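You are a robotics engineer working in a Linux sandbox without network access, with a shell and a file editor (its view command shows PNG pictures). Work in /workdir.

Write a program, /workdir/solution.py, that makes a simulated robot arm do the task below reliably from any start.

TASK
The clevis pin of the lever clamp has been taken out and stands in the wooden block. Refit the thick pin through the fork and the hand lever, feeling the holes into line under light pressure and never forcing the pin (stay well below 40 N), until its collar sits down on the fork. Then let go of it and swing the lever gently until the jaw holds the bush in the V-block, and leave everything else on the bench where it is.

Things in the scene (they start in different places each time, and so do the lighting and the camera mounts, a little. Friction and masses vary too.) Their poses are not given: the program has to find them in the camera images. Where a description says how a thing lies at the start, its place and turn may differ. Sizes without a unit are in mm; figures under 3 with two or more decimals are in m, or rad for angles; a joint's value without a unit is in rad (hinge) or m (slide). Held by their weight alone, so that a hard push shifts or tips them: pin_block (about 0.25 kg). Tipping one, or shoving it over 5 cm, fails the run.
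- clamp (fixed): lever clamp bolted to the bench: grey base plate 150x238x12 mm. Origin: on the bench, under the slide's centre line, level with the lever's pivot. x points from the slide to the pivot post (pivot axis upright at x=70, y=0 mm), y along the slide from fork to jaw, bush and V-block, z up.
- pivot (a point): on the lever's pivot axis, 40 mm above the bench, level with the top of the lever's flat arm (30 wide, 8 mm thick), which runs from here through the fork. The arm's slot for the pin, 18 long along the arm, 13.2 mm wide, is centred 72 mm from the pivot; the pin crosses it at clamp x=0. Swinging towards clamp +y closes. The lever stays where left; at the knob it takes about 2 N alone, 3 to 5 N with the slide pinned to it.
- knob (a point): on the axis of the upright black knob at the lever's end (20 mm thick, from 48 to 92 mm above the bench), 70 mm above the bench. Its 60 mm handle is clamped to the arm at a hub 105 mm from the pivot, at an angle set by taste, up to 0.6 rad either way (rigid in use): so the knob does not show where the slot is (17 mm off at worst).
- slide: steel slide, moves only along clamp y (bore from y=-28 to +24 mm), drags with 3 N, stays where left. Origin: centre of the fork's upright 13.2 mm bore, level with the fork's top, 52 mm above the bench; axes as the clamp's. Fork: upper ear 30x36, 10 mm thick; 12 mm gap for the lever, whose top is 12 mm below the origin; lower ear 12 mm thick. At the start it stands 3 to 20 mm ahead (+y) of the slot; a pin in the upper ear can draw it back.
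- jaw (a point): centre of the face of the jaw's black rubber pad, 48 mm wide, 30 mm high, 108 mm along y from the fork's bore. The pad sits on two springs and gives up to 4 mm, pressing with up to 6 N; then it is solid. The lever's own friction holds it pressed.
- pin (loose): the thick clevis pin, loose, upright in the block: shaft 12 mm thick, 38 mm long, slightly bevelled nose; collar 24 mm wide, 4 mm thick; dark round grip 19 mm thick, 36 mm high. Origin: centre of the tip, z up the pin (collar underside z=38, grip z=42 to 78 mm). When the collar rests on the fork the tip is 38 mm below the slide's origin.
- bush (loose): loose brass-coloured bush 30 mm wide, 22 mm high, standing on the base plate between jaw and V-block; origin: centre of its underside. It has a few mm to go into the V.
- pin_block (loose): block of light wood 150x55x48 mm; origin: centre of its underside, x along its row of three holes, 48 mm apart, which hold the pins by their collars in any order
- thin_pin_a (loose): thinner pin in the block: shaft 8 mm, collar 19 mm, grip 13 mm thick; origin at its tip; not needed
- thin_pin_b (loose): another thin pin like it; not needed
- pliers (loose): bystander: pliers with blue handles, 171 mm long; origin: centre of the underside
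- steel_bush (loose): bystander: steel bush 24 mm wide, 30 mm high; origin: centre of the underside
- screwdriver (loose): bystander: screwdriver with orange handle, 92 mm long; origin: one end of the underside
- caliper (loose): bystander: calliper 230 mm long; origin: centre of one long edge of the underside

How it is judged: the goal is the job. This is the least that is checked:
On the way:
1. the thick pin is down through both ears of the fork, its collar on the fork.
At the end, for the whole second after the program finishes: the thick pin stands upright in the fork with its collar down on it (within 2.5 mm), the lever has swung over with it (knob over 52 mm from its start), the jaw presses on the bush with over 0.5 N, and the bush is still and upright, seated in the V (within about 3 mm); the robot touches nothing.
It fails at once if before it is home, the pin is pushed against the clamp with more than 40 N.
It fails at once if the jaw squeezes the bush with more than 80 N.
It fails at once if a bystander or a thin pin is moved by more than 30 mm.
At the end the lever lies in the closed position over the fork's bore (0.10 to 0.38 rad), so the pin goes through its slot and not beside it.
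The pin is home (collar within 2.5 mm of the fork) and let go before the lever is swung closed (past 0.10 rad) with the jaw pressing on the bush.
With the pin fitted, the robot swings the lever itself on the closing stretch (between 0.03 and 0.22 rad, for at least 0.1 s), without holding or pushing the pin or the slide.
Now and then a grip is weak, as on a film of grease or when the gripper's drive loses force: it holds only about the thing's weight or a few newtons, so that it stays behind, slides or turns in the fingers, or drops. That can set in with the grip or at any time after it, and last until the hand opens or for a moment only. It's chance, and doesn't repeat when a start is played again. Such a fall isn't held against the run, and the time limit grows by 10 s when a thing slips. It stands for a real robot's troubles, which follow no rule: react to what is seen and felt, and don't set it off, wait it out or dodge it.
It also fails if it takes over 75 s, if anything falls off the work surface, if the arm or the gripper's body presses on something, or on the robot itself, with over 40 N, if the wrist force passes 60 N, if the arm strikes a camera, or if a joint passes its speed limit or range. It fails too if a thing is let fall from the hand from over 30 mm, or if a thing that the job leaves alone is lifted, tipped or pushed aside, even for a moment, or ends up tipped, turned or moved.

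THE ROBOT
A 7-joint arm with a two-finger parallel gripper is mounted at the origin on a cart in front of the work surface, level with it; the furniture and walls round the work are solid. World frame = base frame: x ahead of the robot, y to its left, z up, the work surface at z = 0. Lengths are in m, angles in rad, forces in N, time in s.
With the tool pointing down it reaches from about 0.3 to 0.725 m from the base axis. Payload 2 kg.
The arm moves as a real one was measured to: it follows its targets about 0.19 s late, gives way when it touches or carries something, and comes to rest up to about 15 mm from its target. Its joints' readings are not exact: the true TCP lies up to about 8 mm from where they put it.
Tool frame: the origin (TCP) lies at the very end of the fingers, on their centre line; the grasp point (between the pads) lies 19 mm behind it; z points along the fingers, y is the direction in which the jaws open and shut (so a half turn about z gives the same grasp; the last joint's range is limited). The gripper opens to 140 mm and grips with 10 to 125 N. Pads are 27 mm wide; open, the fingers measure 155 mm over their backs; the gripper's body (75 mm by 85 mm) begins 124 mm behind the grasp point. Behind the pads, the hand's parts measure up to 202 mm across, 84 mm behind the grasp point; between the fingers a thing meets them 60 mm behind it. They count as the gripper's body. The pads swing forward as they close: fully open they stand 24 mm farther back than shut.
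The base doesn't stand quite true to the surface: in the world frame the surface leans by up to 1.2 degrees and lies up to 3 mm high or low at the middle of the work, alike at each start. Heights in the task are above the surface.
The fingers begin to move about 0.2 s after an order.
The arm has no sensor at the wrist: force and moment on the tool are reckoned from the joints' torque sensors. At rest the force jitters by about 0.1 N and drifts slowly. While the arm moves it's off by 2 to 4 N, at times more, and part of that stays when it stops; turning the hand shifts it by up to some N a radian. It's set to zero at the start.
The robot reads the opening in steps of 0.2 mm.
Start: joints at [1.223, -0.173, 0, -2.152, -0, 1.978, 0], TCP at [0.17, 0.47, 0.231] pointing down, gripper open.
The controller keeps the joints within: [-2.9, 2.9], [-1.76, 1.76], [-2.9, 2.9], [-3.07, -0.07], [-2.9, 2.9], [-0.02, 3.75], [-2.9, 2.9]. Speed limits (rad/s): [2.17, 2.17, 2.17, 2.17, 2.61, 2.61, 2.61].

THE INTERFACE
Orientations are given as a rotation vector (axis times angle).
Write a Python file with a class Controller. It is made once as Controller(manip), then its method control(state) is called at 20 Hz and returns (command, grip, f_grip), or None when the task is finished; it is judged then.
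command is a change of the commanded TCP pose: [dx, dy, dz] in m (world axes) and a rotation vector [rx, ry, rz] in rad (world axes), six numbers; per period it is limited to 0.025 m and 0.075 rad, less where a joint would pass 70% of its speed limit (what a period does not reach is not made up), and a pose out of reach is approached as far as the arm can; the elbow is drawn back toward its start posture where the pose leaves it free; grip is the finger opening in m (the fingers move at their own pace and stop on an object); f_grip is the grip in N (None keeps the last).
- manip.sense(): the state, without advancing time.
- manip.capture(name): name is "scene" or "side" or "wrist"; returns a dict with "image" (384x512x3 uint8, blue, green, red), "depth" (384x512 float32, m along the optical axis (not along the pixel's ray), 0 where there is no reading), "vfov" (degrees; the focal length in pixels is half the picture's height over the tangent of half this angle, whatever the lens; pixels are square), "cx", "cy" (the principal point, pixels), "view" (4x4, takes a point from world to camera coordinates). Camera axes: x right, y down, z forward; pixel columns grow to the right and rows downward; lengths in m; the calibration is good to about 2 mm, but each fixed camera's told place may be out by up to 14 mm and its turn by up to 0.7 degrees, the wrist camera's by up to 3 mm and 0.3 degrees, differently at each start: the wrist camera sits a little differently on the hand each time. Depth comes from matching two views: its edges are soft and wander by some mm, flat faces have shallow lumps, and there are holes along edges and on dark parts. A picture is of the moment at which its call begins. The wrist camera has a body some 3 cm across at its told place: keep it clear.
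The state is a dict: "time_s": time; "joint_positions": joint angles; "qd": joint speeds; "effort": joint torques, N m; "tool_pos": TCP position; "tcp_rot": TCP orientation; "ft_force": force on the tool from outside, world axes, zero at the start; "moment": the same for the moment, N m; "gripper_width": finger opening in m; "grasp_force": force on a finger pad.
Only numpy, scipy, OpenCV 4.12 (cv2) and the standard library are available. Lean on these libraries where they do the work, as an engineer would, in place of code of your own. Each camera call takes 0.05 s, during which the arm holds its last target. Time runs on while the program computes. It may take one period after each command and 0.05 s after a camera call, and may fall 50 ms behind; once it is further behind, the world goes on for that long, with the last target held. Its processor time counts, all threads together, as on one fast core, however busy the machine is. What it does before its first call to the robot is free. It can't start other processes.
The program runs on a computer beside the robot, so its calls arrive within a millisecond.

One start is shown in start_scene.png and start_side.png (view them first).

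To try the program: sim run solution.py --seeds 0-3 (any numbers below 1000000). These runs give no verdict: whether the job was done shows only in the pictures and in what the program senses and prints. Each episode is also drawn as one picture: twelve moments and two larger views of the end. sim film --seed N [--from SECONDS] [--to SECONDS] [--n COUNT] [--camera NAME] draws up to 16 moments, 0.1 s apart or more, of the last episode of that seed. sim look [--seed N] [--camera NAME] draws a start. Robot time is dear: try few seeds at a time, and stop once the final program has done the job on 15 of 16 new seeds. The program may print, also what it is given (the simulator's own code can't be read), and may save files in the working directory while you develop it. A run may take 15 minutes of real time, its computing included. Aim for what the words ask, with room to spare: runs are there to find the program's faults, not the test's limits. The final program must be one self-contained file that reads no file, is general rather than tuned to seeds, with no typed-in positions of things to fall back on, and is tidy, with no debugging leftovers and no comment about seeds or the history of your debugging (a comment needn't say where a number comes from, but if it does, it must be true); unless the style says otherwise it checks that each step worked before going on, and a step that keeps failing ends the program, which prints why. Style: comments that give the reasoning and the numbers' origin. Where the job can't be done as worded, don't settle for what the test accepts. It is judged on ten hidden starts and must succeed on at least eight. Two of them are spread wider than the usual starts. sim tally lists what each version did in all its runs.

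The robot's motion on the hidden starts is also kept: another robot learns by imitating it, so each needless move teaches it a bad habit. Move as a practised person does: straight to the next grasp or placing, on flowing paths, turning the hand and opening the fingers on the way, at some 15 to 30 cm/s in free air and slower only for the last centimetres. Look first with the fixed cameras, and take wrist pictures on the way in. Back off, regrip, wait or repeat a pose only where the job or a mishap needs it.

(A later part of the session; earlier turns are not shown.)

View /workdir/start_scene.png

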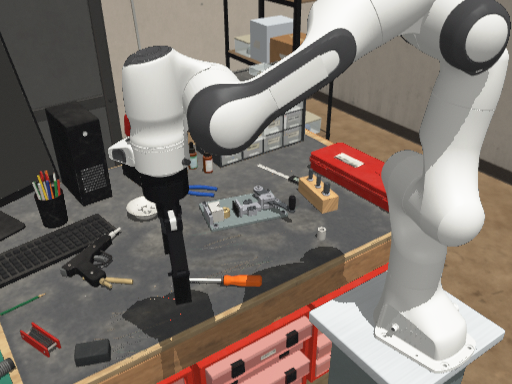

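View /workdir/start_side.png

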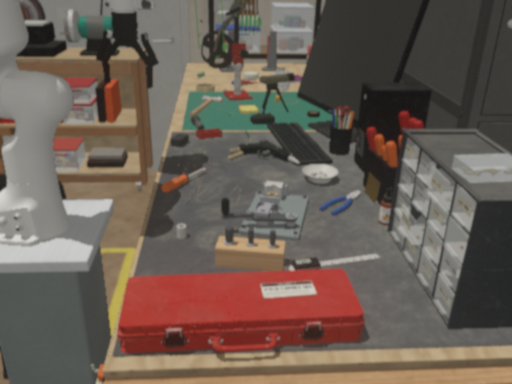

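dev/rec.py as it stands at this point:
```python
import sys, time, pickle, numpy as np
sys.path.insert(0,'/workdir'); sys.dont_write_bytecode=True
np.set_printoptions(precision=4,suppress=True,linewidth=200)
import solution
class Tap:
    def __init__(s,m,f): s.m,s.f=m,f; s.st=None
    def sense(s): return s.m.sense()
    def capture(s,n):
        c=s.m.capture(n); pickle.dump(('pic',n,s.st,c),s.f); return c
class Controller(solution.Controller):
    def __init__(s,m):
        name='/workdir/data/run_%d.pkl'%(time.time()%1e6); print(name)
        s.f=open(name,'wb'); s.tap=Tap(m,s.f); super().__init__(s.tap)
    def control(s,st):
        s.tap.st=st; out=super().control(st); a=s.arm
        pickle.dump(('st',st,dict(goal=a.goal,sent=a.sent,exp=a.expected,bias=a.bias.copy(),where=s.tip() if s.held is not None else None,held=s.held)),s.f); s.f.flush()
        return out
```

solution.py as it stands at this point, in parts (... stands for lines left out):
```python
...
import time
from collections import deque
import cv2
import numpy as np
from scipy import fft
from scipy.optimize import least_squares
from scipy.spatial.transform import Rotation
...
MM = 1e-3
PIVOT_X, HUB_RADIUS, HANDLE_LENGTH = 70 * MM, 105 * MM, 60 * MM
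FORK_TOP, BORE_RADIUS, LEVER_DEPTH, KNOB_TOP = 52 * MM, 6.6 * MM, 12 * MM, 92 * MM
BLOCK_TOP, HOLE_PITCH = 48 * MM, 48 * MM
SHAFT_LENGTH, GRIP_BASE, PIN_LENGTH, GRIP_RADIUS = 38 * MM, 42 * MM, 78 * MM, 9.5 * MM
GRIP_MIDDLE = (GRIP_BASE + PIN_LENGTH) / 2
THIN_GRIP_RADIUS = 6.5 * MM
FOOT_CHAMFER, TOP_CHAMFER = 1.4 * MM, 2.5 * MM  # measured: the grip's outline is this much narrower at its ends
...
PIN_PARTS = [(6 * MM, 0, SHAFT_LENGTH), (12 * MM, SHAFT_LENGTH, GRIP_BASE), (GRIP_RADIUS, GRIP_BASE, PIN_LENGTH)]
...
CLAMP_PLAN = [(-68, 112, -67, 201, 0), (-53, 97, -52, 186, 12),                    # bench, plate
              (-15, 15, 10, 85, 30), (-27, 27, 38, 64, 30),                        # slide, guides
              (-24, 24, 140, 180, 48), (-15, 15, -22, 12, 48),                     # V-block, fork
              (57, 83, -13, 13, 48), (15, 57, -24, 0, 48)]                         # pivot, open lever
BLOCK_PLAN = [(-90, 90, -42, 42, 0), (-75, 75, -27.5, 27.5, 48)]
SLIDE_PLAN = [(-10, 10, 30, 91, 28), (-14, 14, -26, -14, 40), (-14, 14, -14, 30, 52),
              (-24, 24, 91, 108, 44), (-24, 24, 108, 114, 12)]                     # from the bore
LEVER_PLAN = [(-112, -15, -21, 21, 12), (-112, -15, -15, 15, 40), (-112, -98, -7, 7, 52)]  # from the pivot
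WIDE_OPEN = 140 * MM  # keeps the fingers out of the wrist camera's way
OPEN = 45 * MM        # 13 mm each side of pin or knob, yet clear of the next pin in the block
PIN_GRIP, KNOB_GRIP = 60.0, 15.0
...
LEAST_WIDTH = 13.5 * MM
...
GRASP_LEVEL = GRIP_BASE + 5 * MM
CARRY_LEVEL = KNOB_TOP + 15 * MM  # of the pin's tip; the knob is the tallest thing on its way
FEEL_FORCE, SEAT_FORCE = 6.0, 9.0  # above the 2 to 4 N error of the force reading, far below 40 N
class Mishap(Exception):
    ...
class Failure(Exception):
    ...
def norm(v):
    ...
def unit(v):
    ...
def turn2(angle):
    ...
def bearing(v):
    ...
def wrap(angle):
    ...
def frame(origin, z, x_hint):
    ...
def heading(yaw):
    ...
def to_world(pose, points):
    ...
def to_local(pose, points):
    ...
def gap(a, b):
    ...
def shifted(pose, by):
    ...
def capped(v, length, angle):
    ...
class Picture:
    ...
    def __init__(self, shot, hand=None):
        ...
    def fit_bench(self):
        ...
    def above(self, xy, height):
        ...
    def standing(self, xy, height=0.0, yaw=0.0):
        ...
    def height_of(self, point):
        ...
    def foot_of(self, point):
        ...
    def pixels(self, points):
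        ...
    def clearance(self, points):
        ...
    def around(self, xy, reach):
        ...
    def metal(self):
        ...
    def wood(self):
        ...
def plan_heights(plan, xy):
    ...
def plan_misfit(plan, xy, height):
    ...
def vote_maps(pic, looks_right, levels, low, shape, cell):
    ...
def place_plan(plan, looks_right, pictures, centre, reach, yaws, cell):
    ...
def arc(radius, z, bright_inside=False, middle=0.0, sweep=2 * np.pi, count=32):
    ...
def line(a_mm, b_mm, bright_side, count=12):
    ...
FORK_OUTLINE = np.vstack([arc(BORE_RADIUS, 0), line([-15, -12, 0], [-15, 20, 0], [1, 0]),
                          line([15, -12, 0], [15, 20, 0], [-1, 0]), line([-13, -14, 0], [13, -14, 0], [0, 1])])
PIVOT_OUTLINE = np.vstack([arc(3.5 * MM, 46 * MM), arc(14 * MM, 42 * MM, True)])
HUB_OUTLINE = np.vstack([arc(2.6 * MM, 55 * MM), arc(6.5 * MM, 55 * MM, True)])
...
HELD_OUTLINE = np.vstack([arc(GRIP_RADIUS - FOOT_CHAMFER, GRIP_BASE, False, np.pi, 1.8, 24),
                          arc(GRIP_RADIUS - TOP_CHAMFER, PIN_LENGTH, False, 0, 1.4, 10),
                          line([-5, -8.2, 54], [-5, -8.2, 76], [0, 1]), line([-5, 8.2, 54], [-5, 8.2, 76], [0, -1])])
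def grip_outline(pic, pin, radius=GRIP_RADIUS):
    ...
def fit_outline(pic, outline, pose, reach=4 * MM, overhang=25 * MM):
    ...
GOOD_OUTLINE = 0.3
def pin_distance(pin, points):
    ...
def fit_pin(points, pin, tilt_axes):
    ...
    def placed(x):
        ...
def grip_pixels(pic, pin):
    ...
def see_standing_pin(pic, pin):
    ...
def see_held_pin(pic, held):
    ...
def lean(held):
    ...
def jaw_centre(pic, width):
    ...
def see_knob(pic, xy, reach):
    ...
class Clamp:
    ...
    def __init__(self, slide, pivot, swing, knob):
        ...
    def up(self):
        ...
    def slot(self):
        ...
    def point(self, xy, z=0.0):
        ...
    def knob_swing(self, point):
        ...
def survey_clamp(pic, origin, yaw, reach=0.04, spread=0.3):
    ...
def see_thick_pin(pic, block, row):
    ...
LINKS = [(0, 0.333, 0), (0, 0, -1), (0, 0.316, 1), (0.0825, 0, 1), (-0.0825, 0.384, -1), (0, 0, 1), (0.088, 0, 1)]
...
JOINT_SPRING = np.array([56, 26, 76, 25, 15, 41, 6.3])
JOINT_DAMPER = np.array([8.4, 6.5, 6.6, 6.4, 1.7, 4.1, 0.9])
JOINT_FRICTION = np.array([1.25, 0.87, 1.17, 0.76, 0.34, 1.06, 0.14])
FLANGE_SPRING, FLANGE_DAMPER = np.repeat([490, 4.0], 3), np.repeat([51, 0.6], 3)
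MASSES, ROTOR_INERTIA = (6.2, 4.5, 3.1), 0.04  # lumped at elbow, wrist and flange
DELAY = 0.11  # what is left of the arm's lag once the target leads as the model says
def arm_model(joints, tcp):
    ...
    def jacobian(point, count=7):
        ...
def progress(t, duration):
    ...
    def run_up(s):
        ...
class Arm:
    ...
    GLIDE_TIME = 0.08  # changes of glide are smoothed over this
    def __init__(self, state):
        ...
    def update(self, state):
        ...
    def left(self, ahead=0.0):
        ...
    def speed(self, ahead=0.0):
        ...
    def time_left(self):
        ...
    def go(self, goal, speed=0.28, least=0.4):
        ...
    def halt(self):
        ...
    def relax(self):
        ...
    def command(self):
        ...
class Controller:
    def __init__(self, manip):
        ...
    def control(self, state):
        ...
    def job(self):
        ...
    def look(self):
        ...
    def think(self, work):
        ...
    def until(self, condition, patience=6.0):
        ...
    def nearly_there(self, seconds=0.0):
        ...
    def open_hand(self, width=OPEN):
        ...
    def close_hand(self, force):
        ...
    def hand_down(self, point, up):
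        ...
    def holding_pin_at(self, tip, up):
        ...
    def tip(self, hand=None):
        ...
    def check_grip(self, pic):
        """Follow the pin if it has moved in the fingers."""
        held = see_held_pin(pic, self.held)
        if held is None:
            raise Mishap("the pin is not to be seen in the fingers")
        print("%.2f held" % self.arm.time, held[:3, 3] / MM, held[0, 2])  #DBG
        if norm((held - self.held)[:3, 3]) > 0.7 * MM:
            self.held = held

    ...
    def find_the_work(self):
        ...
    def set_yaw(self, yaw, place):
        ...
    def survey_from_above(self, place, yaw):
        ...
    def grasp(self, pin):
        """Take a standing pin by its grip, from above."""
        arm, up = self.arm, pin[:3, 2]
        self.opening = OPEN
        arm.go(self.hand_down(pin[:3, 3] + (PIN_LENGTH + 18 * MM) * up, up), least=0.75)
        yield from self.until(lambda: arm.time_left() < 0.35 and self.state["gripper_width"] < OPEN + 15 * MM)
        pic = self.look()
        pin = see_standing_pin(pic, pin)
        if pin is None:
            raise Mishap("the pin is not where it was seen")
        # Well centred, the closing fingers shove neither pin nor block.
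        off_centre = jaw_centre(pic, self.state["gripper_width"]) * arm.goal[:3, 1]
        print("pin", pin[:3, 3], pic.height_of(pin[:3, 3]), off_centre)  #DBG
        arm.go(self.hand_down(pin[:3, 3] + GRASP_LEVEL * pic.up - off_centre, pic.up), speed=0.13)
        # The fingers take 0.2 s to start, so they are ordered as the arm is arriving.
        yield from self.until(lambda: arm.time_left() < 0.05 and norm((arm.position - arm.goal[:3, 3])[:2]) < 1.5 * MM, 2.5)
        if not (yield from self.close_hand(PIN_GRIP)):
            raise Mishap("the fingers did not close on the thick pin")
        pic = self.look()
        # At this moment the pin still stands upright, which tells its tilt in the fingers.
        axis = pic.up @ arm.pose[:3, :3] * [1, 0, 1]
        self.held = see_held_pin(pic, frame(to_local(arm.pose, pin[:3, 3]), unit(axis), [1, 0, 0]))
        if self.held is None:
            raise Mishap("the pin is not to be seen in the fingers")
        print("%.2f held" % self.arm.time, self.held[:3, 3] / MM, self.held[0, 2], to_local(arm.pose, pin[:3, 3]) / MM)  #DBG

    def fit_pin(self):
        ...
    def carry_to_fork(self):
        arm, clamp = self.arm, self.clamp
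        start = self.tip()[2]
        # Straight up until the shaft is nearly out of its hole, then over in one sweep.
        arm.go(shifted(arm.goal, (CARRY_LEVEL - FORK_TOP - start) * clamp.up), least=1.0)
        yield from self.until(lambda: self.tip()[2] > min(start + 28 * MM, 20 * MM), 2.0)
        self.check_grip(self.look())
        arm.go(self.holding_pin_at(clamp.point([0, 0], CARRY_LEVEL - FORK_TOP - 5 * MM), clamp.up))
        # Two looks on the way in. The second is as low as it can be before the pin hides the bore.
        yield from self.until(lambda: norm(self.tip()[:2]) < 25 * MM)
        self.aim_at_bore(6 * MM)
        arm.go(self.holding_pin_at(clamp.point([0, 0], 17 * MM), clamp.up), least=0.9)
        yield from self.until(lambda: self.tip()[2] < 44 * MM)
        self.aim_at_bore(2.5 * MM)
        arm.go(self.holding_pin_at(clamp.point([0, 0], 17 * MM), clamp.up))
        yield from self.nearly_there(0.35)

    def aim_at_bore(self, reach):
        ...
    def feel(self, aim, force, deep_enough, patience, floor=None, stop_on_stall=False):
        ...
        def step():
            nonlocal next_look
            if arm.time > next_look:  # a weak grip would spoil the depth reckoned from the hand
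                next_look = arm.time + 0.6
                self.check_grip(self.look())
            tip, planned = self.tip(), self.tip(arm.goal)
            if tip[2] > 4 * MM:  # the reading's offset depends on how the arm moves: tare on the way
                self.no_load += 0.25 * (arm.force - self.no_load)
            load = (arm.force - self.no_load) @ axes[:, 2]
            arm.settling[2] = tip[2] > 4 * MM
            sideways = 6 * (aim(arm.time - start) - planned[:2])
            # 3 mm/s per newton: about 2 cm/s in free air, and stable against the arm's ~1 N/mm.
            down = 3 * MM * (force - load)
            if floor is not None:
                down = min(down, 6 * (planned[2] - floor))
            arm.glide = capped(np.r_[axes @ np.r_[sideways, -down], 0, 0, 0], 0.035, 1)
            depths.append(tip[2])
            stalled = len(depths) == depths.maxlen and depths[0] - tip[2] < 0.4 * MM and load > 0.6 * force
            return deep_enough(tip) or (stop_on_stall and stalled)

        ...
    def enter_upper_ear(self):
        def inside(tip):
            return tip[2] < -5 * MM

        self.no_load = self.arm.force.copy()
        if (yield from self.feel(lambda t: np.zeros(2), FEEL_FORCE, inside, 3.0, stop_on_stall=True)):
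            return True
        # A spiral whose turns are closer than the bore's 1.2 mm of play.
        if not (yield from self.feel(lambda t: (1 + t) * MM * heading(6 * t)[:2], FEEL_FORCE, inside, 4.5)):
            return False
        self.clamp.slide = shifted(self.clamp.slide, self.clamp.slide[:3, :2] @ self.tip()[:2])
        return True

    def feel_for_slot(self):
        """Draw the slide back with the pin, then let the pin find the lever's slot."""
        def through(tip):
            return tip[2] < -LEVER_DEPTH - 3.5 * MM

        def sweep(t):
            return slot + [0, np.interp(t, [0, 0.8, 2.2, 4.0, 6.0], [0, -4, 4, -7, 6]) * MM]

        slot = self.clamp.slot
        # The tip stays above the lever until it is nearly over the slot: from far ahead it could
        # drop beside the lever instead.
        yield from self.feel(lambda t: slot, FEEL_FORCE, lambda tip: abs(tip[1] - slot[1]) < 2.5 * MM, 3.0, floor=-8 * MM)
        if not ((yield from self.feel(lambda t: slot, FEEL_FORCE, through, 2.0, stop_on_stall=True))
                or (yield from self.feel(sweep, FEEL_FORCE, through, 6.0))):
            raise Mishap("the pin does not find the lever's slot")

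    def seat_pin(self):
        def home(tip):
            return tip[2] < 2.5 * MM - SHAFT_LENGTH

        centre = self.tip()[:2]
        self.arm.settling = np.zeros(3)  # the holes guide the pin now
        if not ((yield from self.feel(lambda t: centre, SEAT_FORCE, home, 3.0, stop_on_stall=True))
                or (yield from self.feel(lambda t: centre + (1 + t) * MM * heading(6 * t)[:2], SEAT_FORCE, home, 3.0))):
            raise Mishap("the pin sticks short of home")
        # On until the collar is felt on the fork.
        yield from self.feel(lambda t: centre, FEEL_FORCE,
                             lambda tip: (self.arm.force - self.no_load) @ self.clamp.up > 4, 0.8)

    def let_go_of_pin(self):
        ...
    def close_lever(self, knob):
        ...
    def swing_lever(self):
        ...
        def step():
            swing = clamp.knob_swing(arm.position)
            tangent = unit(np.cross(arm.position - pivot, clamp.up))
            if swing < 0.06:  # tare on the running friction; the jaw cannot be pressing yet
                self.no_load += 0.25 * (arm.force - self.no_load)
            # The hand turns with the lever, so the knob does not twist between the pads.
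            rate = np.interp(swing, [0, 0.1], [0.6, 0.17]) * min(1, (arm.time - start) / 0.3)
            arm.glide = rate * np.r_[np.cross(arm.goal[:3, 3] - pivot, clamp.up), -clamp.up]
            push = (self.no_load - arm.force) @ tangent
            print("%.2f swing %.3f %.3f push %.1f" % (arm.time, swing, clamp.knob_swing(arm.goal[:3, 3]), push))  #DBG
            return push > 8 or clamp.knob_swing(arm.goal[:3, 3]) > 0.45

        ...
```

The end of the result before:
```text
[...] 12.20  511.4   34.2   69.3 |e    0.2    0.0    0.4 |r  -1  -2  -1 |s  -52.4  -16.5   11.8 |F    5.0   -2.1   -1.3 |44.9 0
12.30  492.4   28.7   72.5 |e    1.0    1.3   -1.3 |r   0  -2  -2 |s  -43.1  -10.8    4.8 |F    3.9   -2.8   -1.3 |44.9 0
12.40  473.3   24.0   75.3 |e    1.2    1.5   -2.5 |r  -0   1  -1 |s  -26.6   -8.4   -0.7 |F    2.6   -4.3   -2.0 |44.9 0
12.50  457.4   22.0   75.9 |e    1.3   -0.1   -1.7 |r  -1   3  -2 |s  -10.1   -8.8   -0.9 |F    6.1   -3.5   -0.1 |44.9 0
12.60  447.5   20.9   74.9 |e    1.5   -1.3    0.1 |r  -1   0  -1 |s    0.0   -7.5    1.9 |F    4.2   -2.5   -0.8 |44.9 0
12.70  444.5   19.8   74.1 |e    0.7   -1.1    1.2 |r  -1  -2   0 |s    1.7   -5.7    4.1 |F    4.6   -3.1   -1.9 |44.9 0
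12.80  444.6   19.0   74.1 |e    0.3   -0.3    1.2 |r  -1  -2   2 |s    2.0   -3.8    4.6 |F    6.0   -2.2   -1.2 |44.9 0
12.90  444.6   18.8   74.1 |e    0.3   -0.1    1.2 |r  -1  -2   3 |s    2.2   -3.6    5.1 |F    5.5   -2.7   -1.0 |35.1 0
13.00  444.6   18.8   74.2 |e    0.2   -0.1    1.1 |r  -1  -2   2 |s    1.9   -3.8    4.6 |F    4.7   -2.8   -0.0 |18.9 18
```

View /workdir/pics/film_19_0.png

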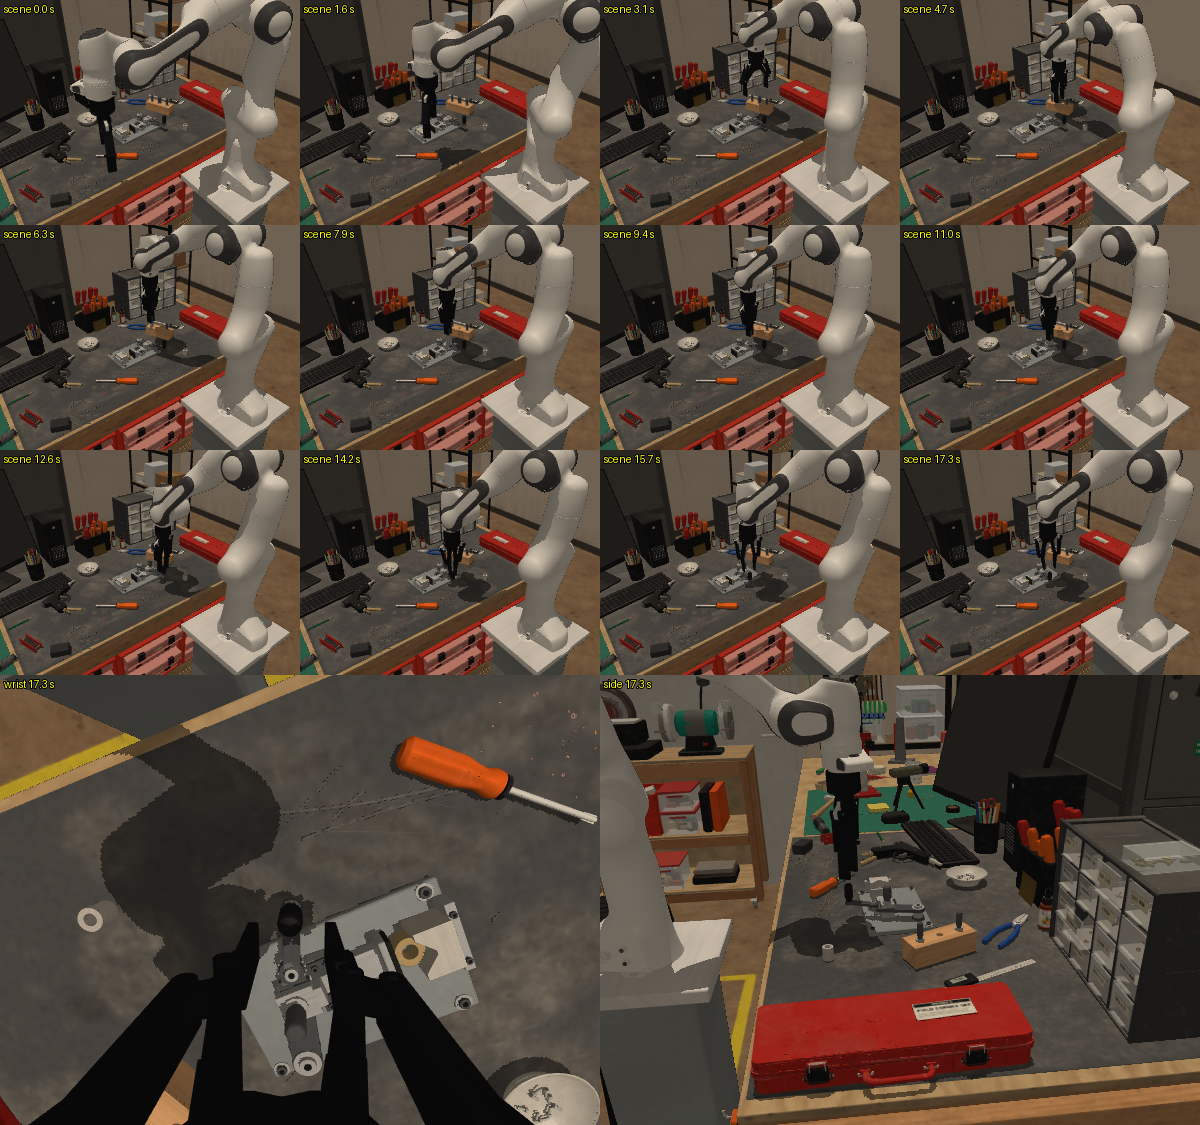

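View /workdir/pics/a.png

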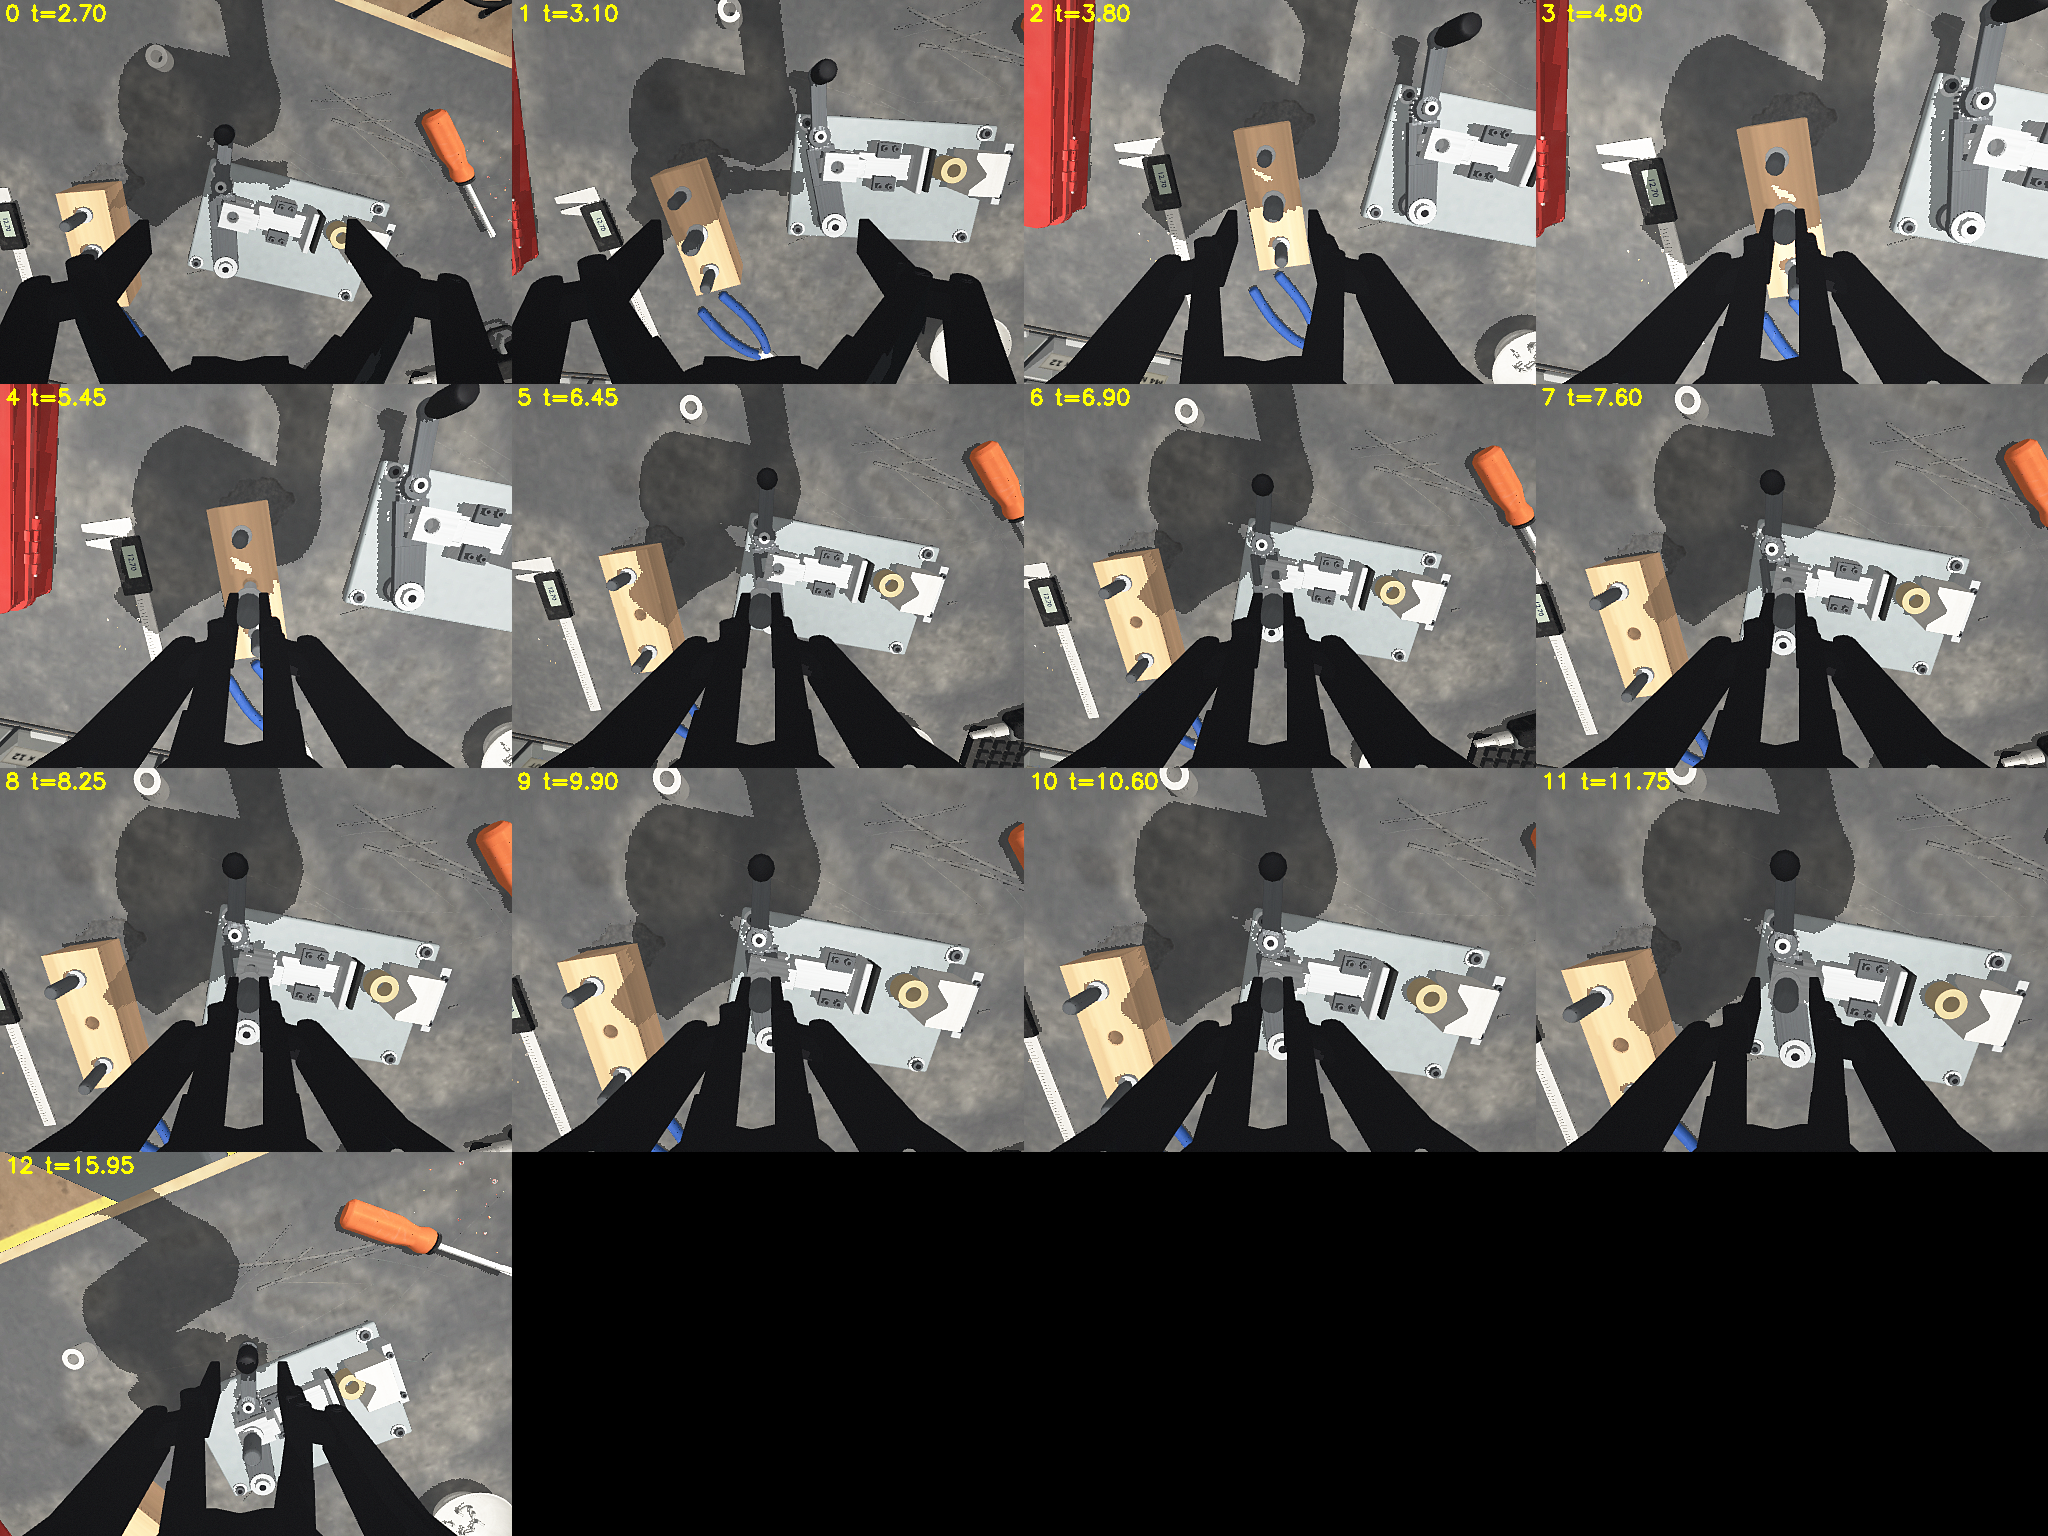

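```bash
cd /workdir; python3 - <<'E'
s=open('solution.py').read()
def rep(a,b):
    global s
    assert s.count(a)==1,a
    s=s.replace(a,b)
rep("""        arm.go(self.hand_down(pin[:3, 3] + (PIN_LENGTH + 18 * MM) * up, up), least=0.75)
        yield from self.until(lambda: arm.time_left() < 0.35 and self.state["gripper_width"] < OPEN + 15 * MM)
""","""        arm.go(self.hand_down(pin[:3, 3] + (PIN_LENGTH + 22 * MM) * up, up), least=0.7)
        yield from self.nearly_there(0.35)
        arm.go(self.hand_down(pin[:3, 3] + GRASP_LEVEL * up, up), least=0.95)
        yield from self.until(lambda: to_local(pin, arm.position)[2] < PIN_LENGTH + 17 * MM, 1.5)
""")
rep("pic.up - off_centre, pic.up), speed=0.13)","pic.up - off_centre, pic.up))")
rep("""        yield from self.until(lambda: norm(self.tip()[:2]) < 25 * MM)
        self.aim_at_bore(6 * MM)
        arm.go(self.holding_pin_at(clamp.point([0, 0], 17 * MM), clamp.up), least=0.9)
        yield from self.until(lambda: self.tip()[2] < 44 * MM)
""","""        yield from self.until(lambda: norm(self.tip()[:2]) < 50 * MM)
        self.aim_at_bore(6 * MM)
        arm.go(self.holding_pin_at(clamp.point([0, 0], 17 * MM), clamp.up), least=0.9)
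        yield from self.until(lambda: self.tip()[2] < 42 * MM)
""")
rep("""            arm.settling[2] = tip[2] > 4 * MM
            sideways = 6 * (aim(arm.time - start) - planned[:2])
""","""            target = aim(arm.time - start)
            arm.settling = np.array([target is not None] * 2 + [tip[2] > 4 * MM], float)
            sideways = 6 * ((tip[:2] if target is None else target) - planned[:2])
""")
rep("""        if (yield from self.feel(lambda t: np.zeros(2), FEEL_FORCE, inside, 3.0, stop_on_stall=True)):
""","""        # Once the bevel is in the bore, the hand gives way to it.
        if (yield from self.feel(lambda t: np.zeros(2) if self.tip()[2] > -2 * MM else None,
                                 FEEL_FORCE, inside, 3.0, stop_on_stall=True)):
""")
rep("return tip[2] < -5 * MM","return tip[2] < -5.5 * MM")
rep("return tip[2] < -LEVER_DEPTH - 3.5 * MM","return tip[2] < -LEVER_DEPTH - 5.5 * MM")
rep("abs(tip[1] - slot[1]) < 2.5 * MM","abs(tip[1] - slot[1]) < 5 * MM")
rep("""        centre = self.tip()[:2]
        self.arm.settling = np.zeros(3)  # the holes guide the pin now
        if not ((yield from self.feel(lambda t: centre, SEAT_FORCE""","""        centre = self.tip()[:2]
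        if not ((yield from self.feel(lambda t: None, SEAT_FORCE""")
rep("yield from self.feel(lambda t: centre, FEEL_FORCE,","yield from self.feel(lambda t: None, FEEL_FORCE,")
rep("""            print("%.2f swing %.3f %.3f push %.1f" % (arm.time, swing, clamp.knob_swing(arm.goal[:3, 3]), push))  #DBG
""","""            if swing > .05: print("%.3f/%.1f" % (swing, push), end=" ")  #DBG
""")
rep("""        print("%.2f held" % self.arm.time, held[:3, 3] / MM, held[0, 2])  #DBG
        if norm((held - self.held)[:3, 3]) > 0.7 * MM:
""","""        if norm((held - self.held)[:3, 3]) > 0.7 * MM:
            print("%.2f MOVED" % self.arm.time, held[:3, 3] / MM, held[0, 2])  #DBG
""")
open('solution.py','w').write(s)
E
sed -i 's/precision=4/precision=3/' dev/rec.py; sim run dev/rec.py --seeds 1-4
```

```text
seed 1: ran (17.4 s)
  peaks (forces smoothed over 0.04 s; joint_speed as a share of its limit): {'wrist_N': 12.73, 'joint_speed': 0.42}
  printed:
    /workdir/data/run_225446.pkl
    coarse 0.5009595 [0.584 0.046] 0.2384073464102041 1.1761084 [ 0.638 -0.142] 0.05094812259510028
    survey 1.06 0.82 0.90 0.74 [0.59  0.036] 0.24794528084506845 -0.008 -0.2749999999999998 -0.2602829945406916 [0.07  0.009] 0.10504761477294987 220
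    clamp [0.591 0.028 0.059] [ 0.   -0.01] [-0.091 -0.03 ]
    hole 0.84 0.43 [0.002 0.001]
    hole 0.39 0.86 [0.002 0.004]
    hole 0.45 0.80 [ 0.002 -0.003]
    pin [ 0.586 -0.148  0.016] 0.009728440093969934 [ 0. -0.  0.]
    5.15 held [ 1.067  1.275 46.128] 0.0007231374116970202 [-0.323  0.35  45.896]
    6.55 bore 0.57 [591.143  27.798  57.966] [-11.965 -41.537  51.996]
    7.00 bore 0.73 [591.297  28.351  58.576] [-0.623  0.609 41.846]
    8.80 feel [ 0.789  0.847 -6.27 ] [-1.031  1.963  0.195] True
    9.20 feel [ 0.69  -4.879 -9.29 ] [ 0.035  3.835 -0.786] True
    10.15 feel [  0.667  -9.567 -18.217] [-1.396  3.057  2.572] True
    10.90 feel [  0.96   -8.704 -36.248] [1.3   2.711 0.067] True
    11.25 feel [  1.21   -8.46  -39.275] [-0.285  3.536  4.274] True
    home (np.float64(-0.00042249059557104146), array([ 0.001, -0.008, -0.039]))
    knob [-0.089 -0.028 -0.001] -0.008951204186923087
    0.080/0.0 0.112/-0.6 0.140/0.1 0.161/-0.9 0.172/-1.2 0.175/-1.0 0.175/-0.8 0.177/-0.6 0.185/-0.5 0.198/-0.3 0.213/-0.6 0.224/-0.1 0.231/0.3 0.234/0.6 0.236/0.9 0.241/0.8 0.249/0.9 0.260/0.9 0.270/1.2 0.274/2.1 0.273/2.6 0.274/3.5 0.275/4.4 0.277/4.8 0.279/5.4 0.280/6.2 0.281/7.7 0.282/8.7 end True 0.282177325343394 0.2508680457727267
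seed 2: ran (17.2 s)
  peaks (forces smoothed over 0.04 s; joint_speed as a share of its limit): {'wrist_N': 11.52, 'joint_speed': 0.34}
  printed:
    /workdir/data/run_225446.pkl
    coarse 0.52287686 [0.582 0.034] -0.28159265358979546 1.0689259 [ 0.566 -0.142] 0.19235335110574117
    survey 0.81 0.74 0.81 0.72 [0.591 0.013] -0.2768829152847923 -0.004 -0.33499999999999985 -0.31937619842410464 [0.07  0.005] 0.10592734833004691 213
    clamp [0.59  0.007 0.056] [ 0.    -0.018] [-0.082 -0.061]
    hole 0.48 0.99 [0.003 0.   ]
    hole 0.77 0.41 [ 0.    -0.001]
    hole 0.41 0.91 [ 0.002 -0.004]
    pin [ 0.571 -0.161  0.014] 0.00998541253520721 [-0.     0.002 -0.   ]
    5.30 held [ 0.675 -1.404 46.352] 0.0001525598776622188 [-0.691 -0.941 46.612]
    6.70 bore 0.73 [589.246  10.005  55.266] [  6.777 -45.539  52.426]
    7.15 bore 0.86 [588.972  10.104  55.868] [ 0.79  -2.125 40.859]
    8.80 feel [ 0.642  0.8   -5.787] [ 1.076 -1.552 -0.082] True
    9.45 feel [  0.856 -14.581  -9.387] [1.589 2.409 0.039] True
    10.30 feel [  0.97  -17.065 -17.599] [1.85  2.048 0.012] True
    11.10 feel [  1.018 -16.574 -36.236] [2.407 1.392 0.737] True
    11.25 feel [  1.319 -16.342 -38.487] [1.042 2.006 4.795] True
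    home (np.float64(-2.294550124347372e-05), array([ 0.001, -0.016, -0.038]))
    knob [-0.08  -0.059 -0.   ] -0.01756388361784276
    0.059/0.2 0.090/1.0 0.117/0.5 0.139/0.4 0.154/0.6 0.164/0.5 0.168/0.6 0.171/0.6 0.177/0.6 0.186/1.0 0.196/0.8 0.206/1.5 0.214/1.8 0.220/2.2 0.225/2.7 0.232/3.1 0.236/3.3 0.237/4.0 0.237/5.2 0.240/5.8 0.242/7.2 0.243/8.3 end True 0.24294505691834906 0.22959249231434348
seed 3: ran (16.9 s)
  peaks (forces smoothed over 0.04 s; joint_speed as a share of its limit): {'wrist_N': 12.0, 'joint_speed': 0.32}
  printed:
    /workdir/data/run_225446.pkl
    coarse 0.5003713 [0.51  0.122] -0.01911407220840759 0.9739422 [ 0.57  -0.154] 0.3793200201125548
    survey 1.04 0.81 0.88 0.63 [0.517 0.108] 0.03274753430322075 -0.008 -0.31999999999999984 -0.290956021039473 [0.07  0.008] 0.10610118992430997 185
    clamp [0.516 0.1   0.06 ] [ 0.    -0.013] [-0.092 -0.023]
    hole 0.38 0.85 [0.005 0.001]
    hole 0.81 0.38 [ 0.003 -0.001]
    hole 0.41 0.89 [-0.004 -0.002]
    pin [ 0.564 -0.164  0.017] 0.00970878619235121 [-0.     0.001 -0.   ]
    4.90 held [-0.873 -0.749 45.835] 0.04298906412255654 [-0.206 -0.268 45.92 ]
    6.70 bore 0.54 [515.744 100.879  59.133] [  5.409 -38.35   50.876]
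    7.20 MOVED [ 0.837 -0.753 45.72 ] -0.0007905491962640064
    7.20 bore 0.45 [515.771 101.811  59.685] [ 0.877 -1.412 39.318]
    8.70 feel [ 0.18   0.713 -6.184] [-0.353  0.646 -0.978] True
    9.20 feel [  0.742  -9.389 -10.382] [-2.119  3.821 -0.681] True
    10.05 feel [  0.568 -12.299 -18.302] [-0.705  3.939  1.732] True
    10.85 feel [  0.543 -11.719 -36.113] [-0.792  2.558  0.652] True
    10.95 feel [  0.604 -11.555 -39.272] [-2.963  2.866 12.505] True
    home (np.float64(-0.00017778759772739405), array([ 0.001, -0.011, -0.039]))
    knob [-0.091 -0.021 -0.001] -0.012348402775275812
    0.077/0.5 0.107/0.2 0.133/-0.5 0.153/0.1 0.165/-0.2 0.172/-0.0 0.176/0.9 0.181/0.7 0.189/1.0 0.199/0.9 0.211/0.6 0.222/0.7 0.230/1.0 0.236/1.0 0.241/1.1 0.247/1.2 0.255/1.8 0.265/2.5 0.271/3.7 0.271/5.1 0.271/6.3 0.274/6.9 0.277/8.2 end True 0.277187232704965 0.26311509418936724
seed 4: ran (16.7 s)
  peaks (forces smoothed over 0.04 s; joint_speed as a share of its limit): {'wrist_N': 14.74, 'joint_speed': 0.32}
  printed:
    /workdir/data/run_225447.pkl
    coarse 0.5378296 [0.542 0.05 ] -0.28159265358979546 1.4224752 [ 0.574 -0.118] 0.1815078588381242
    survey 0.95 0.79 0.75 0.48 [0.555 0.033] -0.2427252613827192 -0.005 -0.3049999999999998 -0.2652088017505389 [0.07  0.004] 0.10398098053905576 217
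    clamp [0.552 0.028 0.056] [ 0.    -0.015] [-0.091 -0.014]
    hole 0.43 0.97 [0.003 0.001]
    hole 0.84 0.44 [-0.001  0.001]
    hole 0.45 0.82 [0.    0.005]
    pin [ 0.576 -0.127  0.013] 0.009656618347069528 [ 0.     0.001 -0.   ]
    4.85 held [-1.802 -0.824 45.871] 0.04680987287819264 [-0.229 -0.657 45.838]
    5.35 MOVED [-0.087 -0.893 45.708] 0.0016664753281126913
    6.15 bore 0.66 [551.913  28.175  54.952] [ 15.73  -40.002  52.209]
    6.65 bore 0.58 [552.084  28.888  55.618] [-0.833 -1.505 39.202]
    8.05 feel [ 0.189  0.849 -5.897] [ 0.536  2.031 -1.465] True
    8.60 feel [  0.205 -12.208 -10.363] [ 0.243  3.474 -1.558] True
    9.35 feel [ -0.44  -15.178 -17.501] [-1.533  1.081  1.505] True
    10.15 feel [ -0.604 -14.469 -35.603] [-1.165  1.895  0.5  ] True
    10.40 feel [ -0.132 -14.182 -38.937] [-2.867  1.761  4.221] True
    home (np.float64(-0.00029350259754679087), array([-0.   , -0.014, -0.039]))
    knob [-0.091 -0.012 -0.001] -0.014243404572288034
    0.072/1.0 0.104/0.4 0.133/0.3 0.154/-0.3 0.168/-0.3 0.174/-0.3 0.178/-0.6 0.182/-1.2 0.189/-1.2 0.199/-1.5 0.212/-1.6 0.224/-1.1 0.234/-1.0 0.240/-0.5 0.246/-0.1 0.252/-0.2 0.259/-0.7 0.268/-0.5 0.276/-0.2 0.283/-0.1 0.289/0.0 0.296/0.3 0.300/1.3 0.302/1.9 0.302/3.0 0.305/4.3 0.307/5.7 0.309/6.4 0.310/6.7 0.311/7.6 0.312/8.2 end True 0.31246209356672444 0.2948000197286194
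seed 1 drawn, picture: /workdir/pics/film_23_1.png
seed 2 drawn, picture: /workdir/pics/film_23_2.png
seed 3 drawn, picture: /workdir/pics/film_23_3.png
seed 4 drawn, picture: /workdir/pics/film_23_4.png
4 run
```

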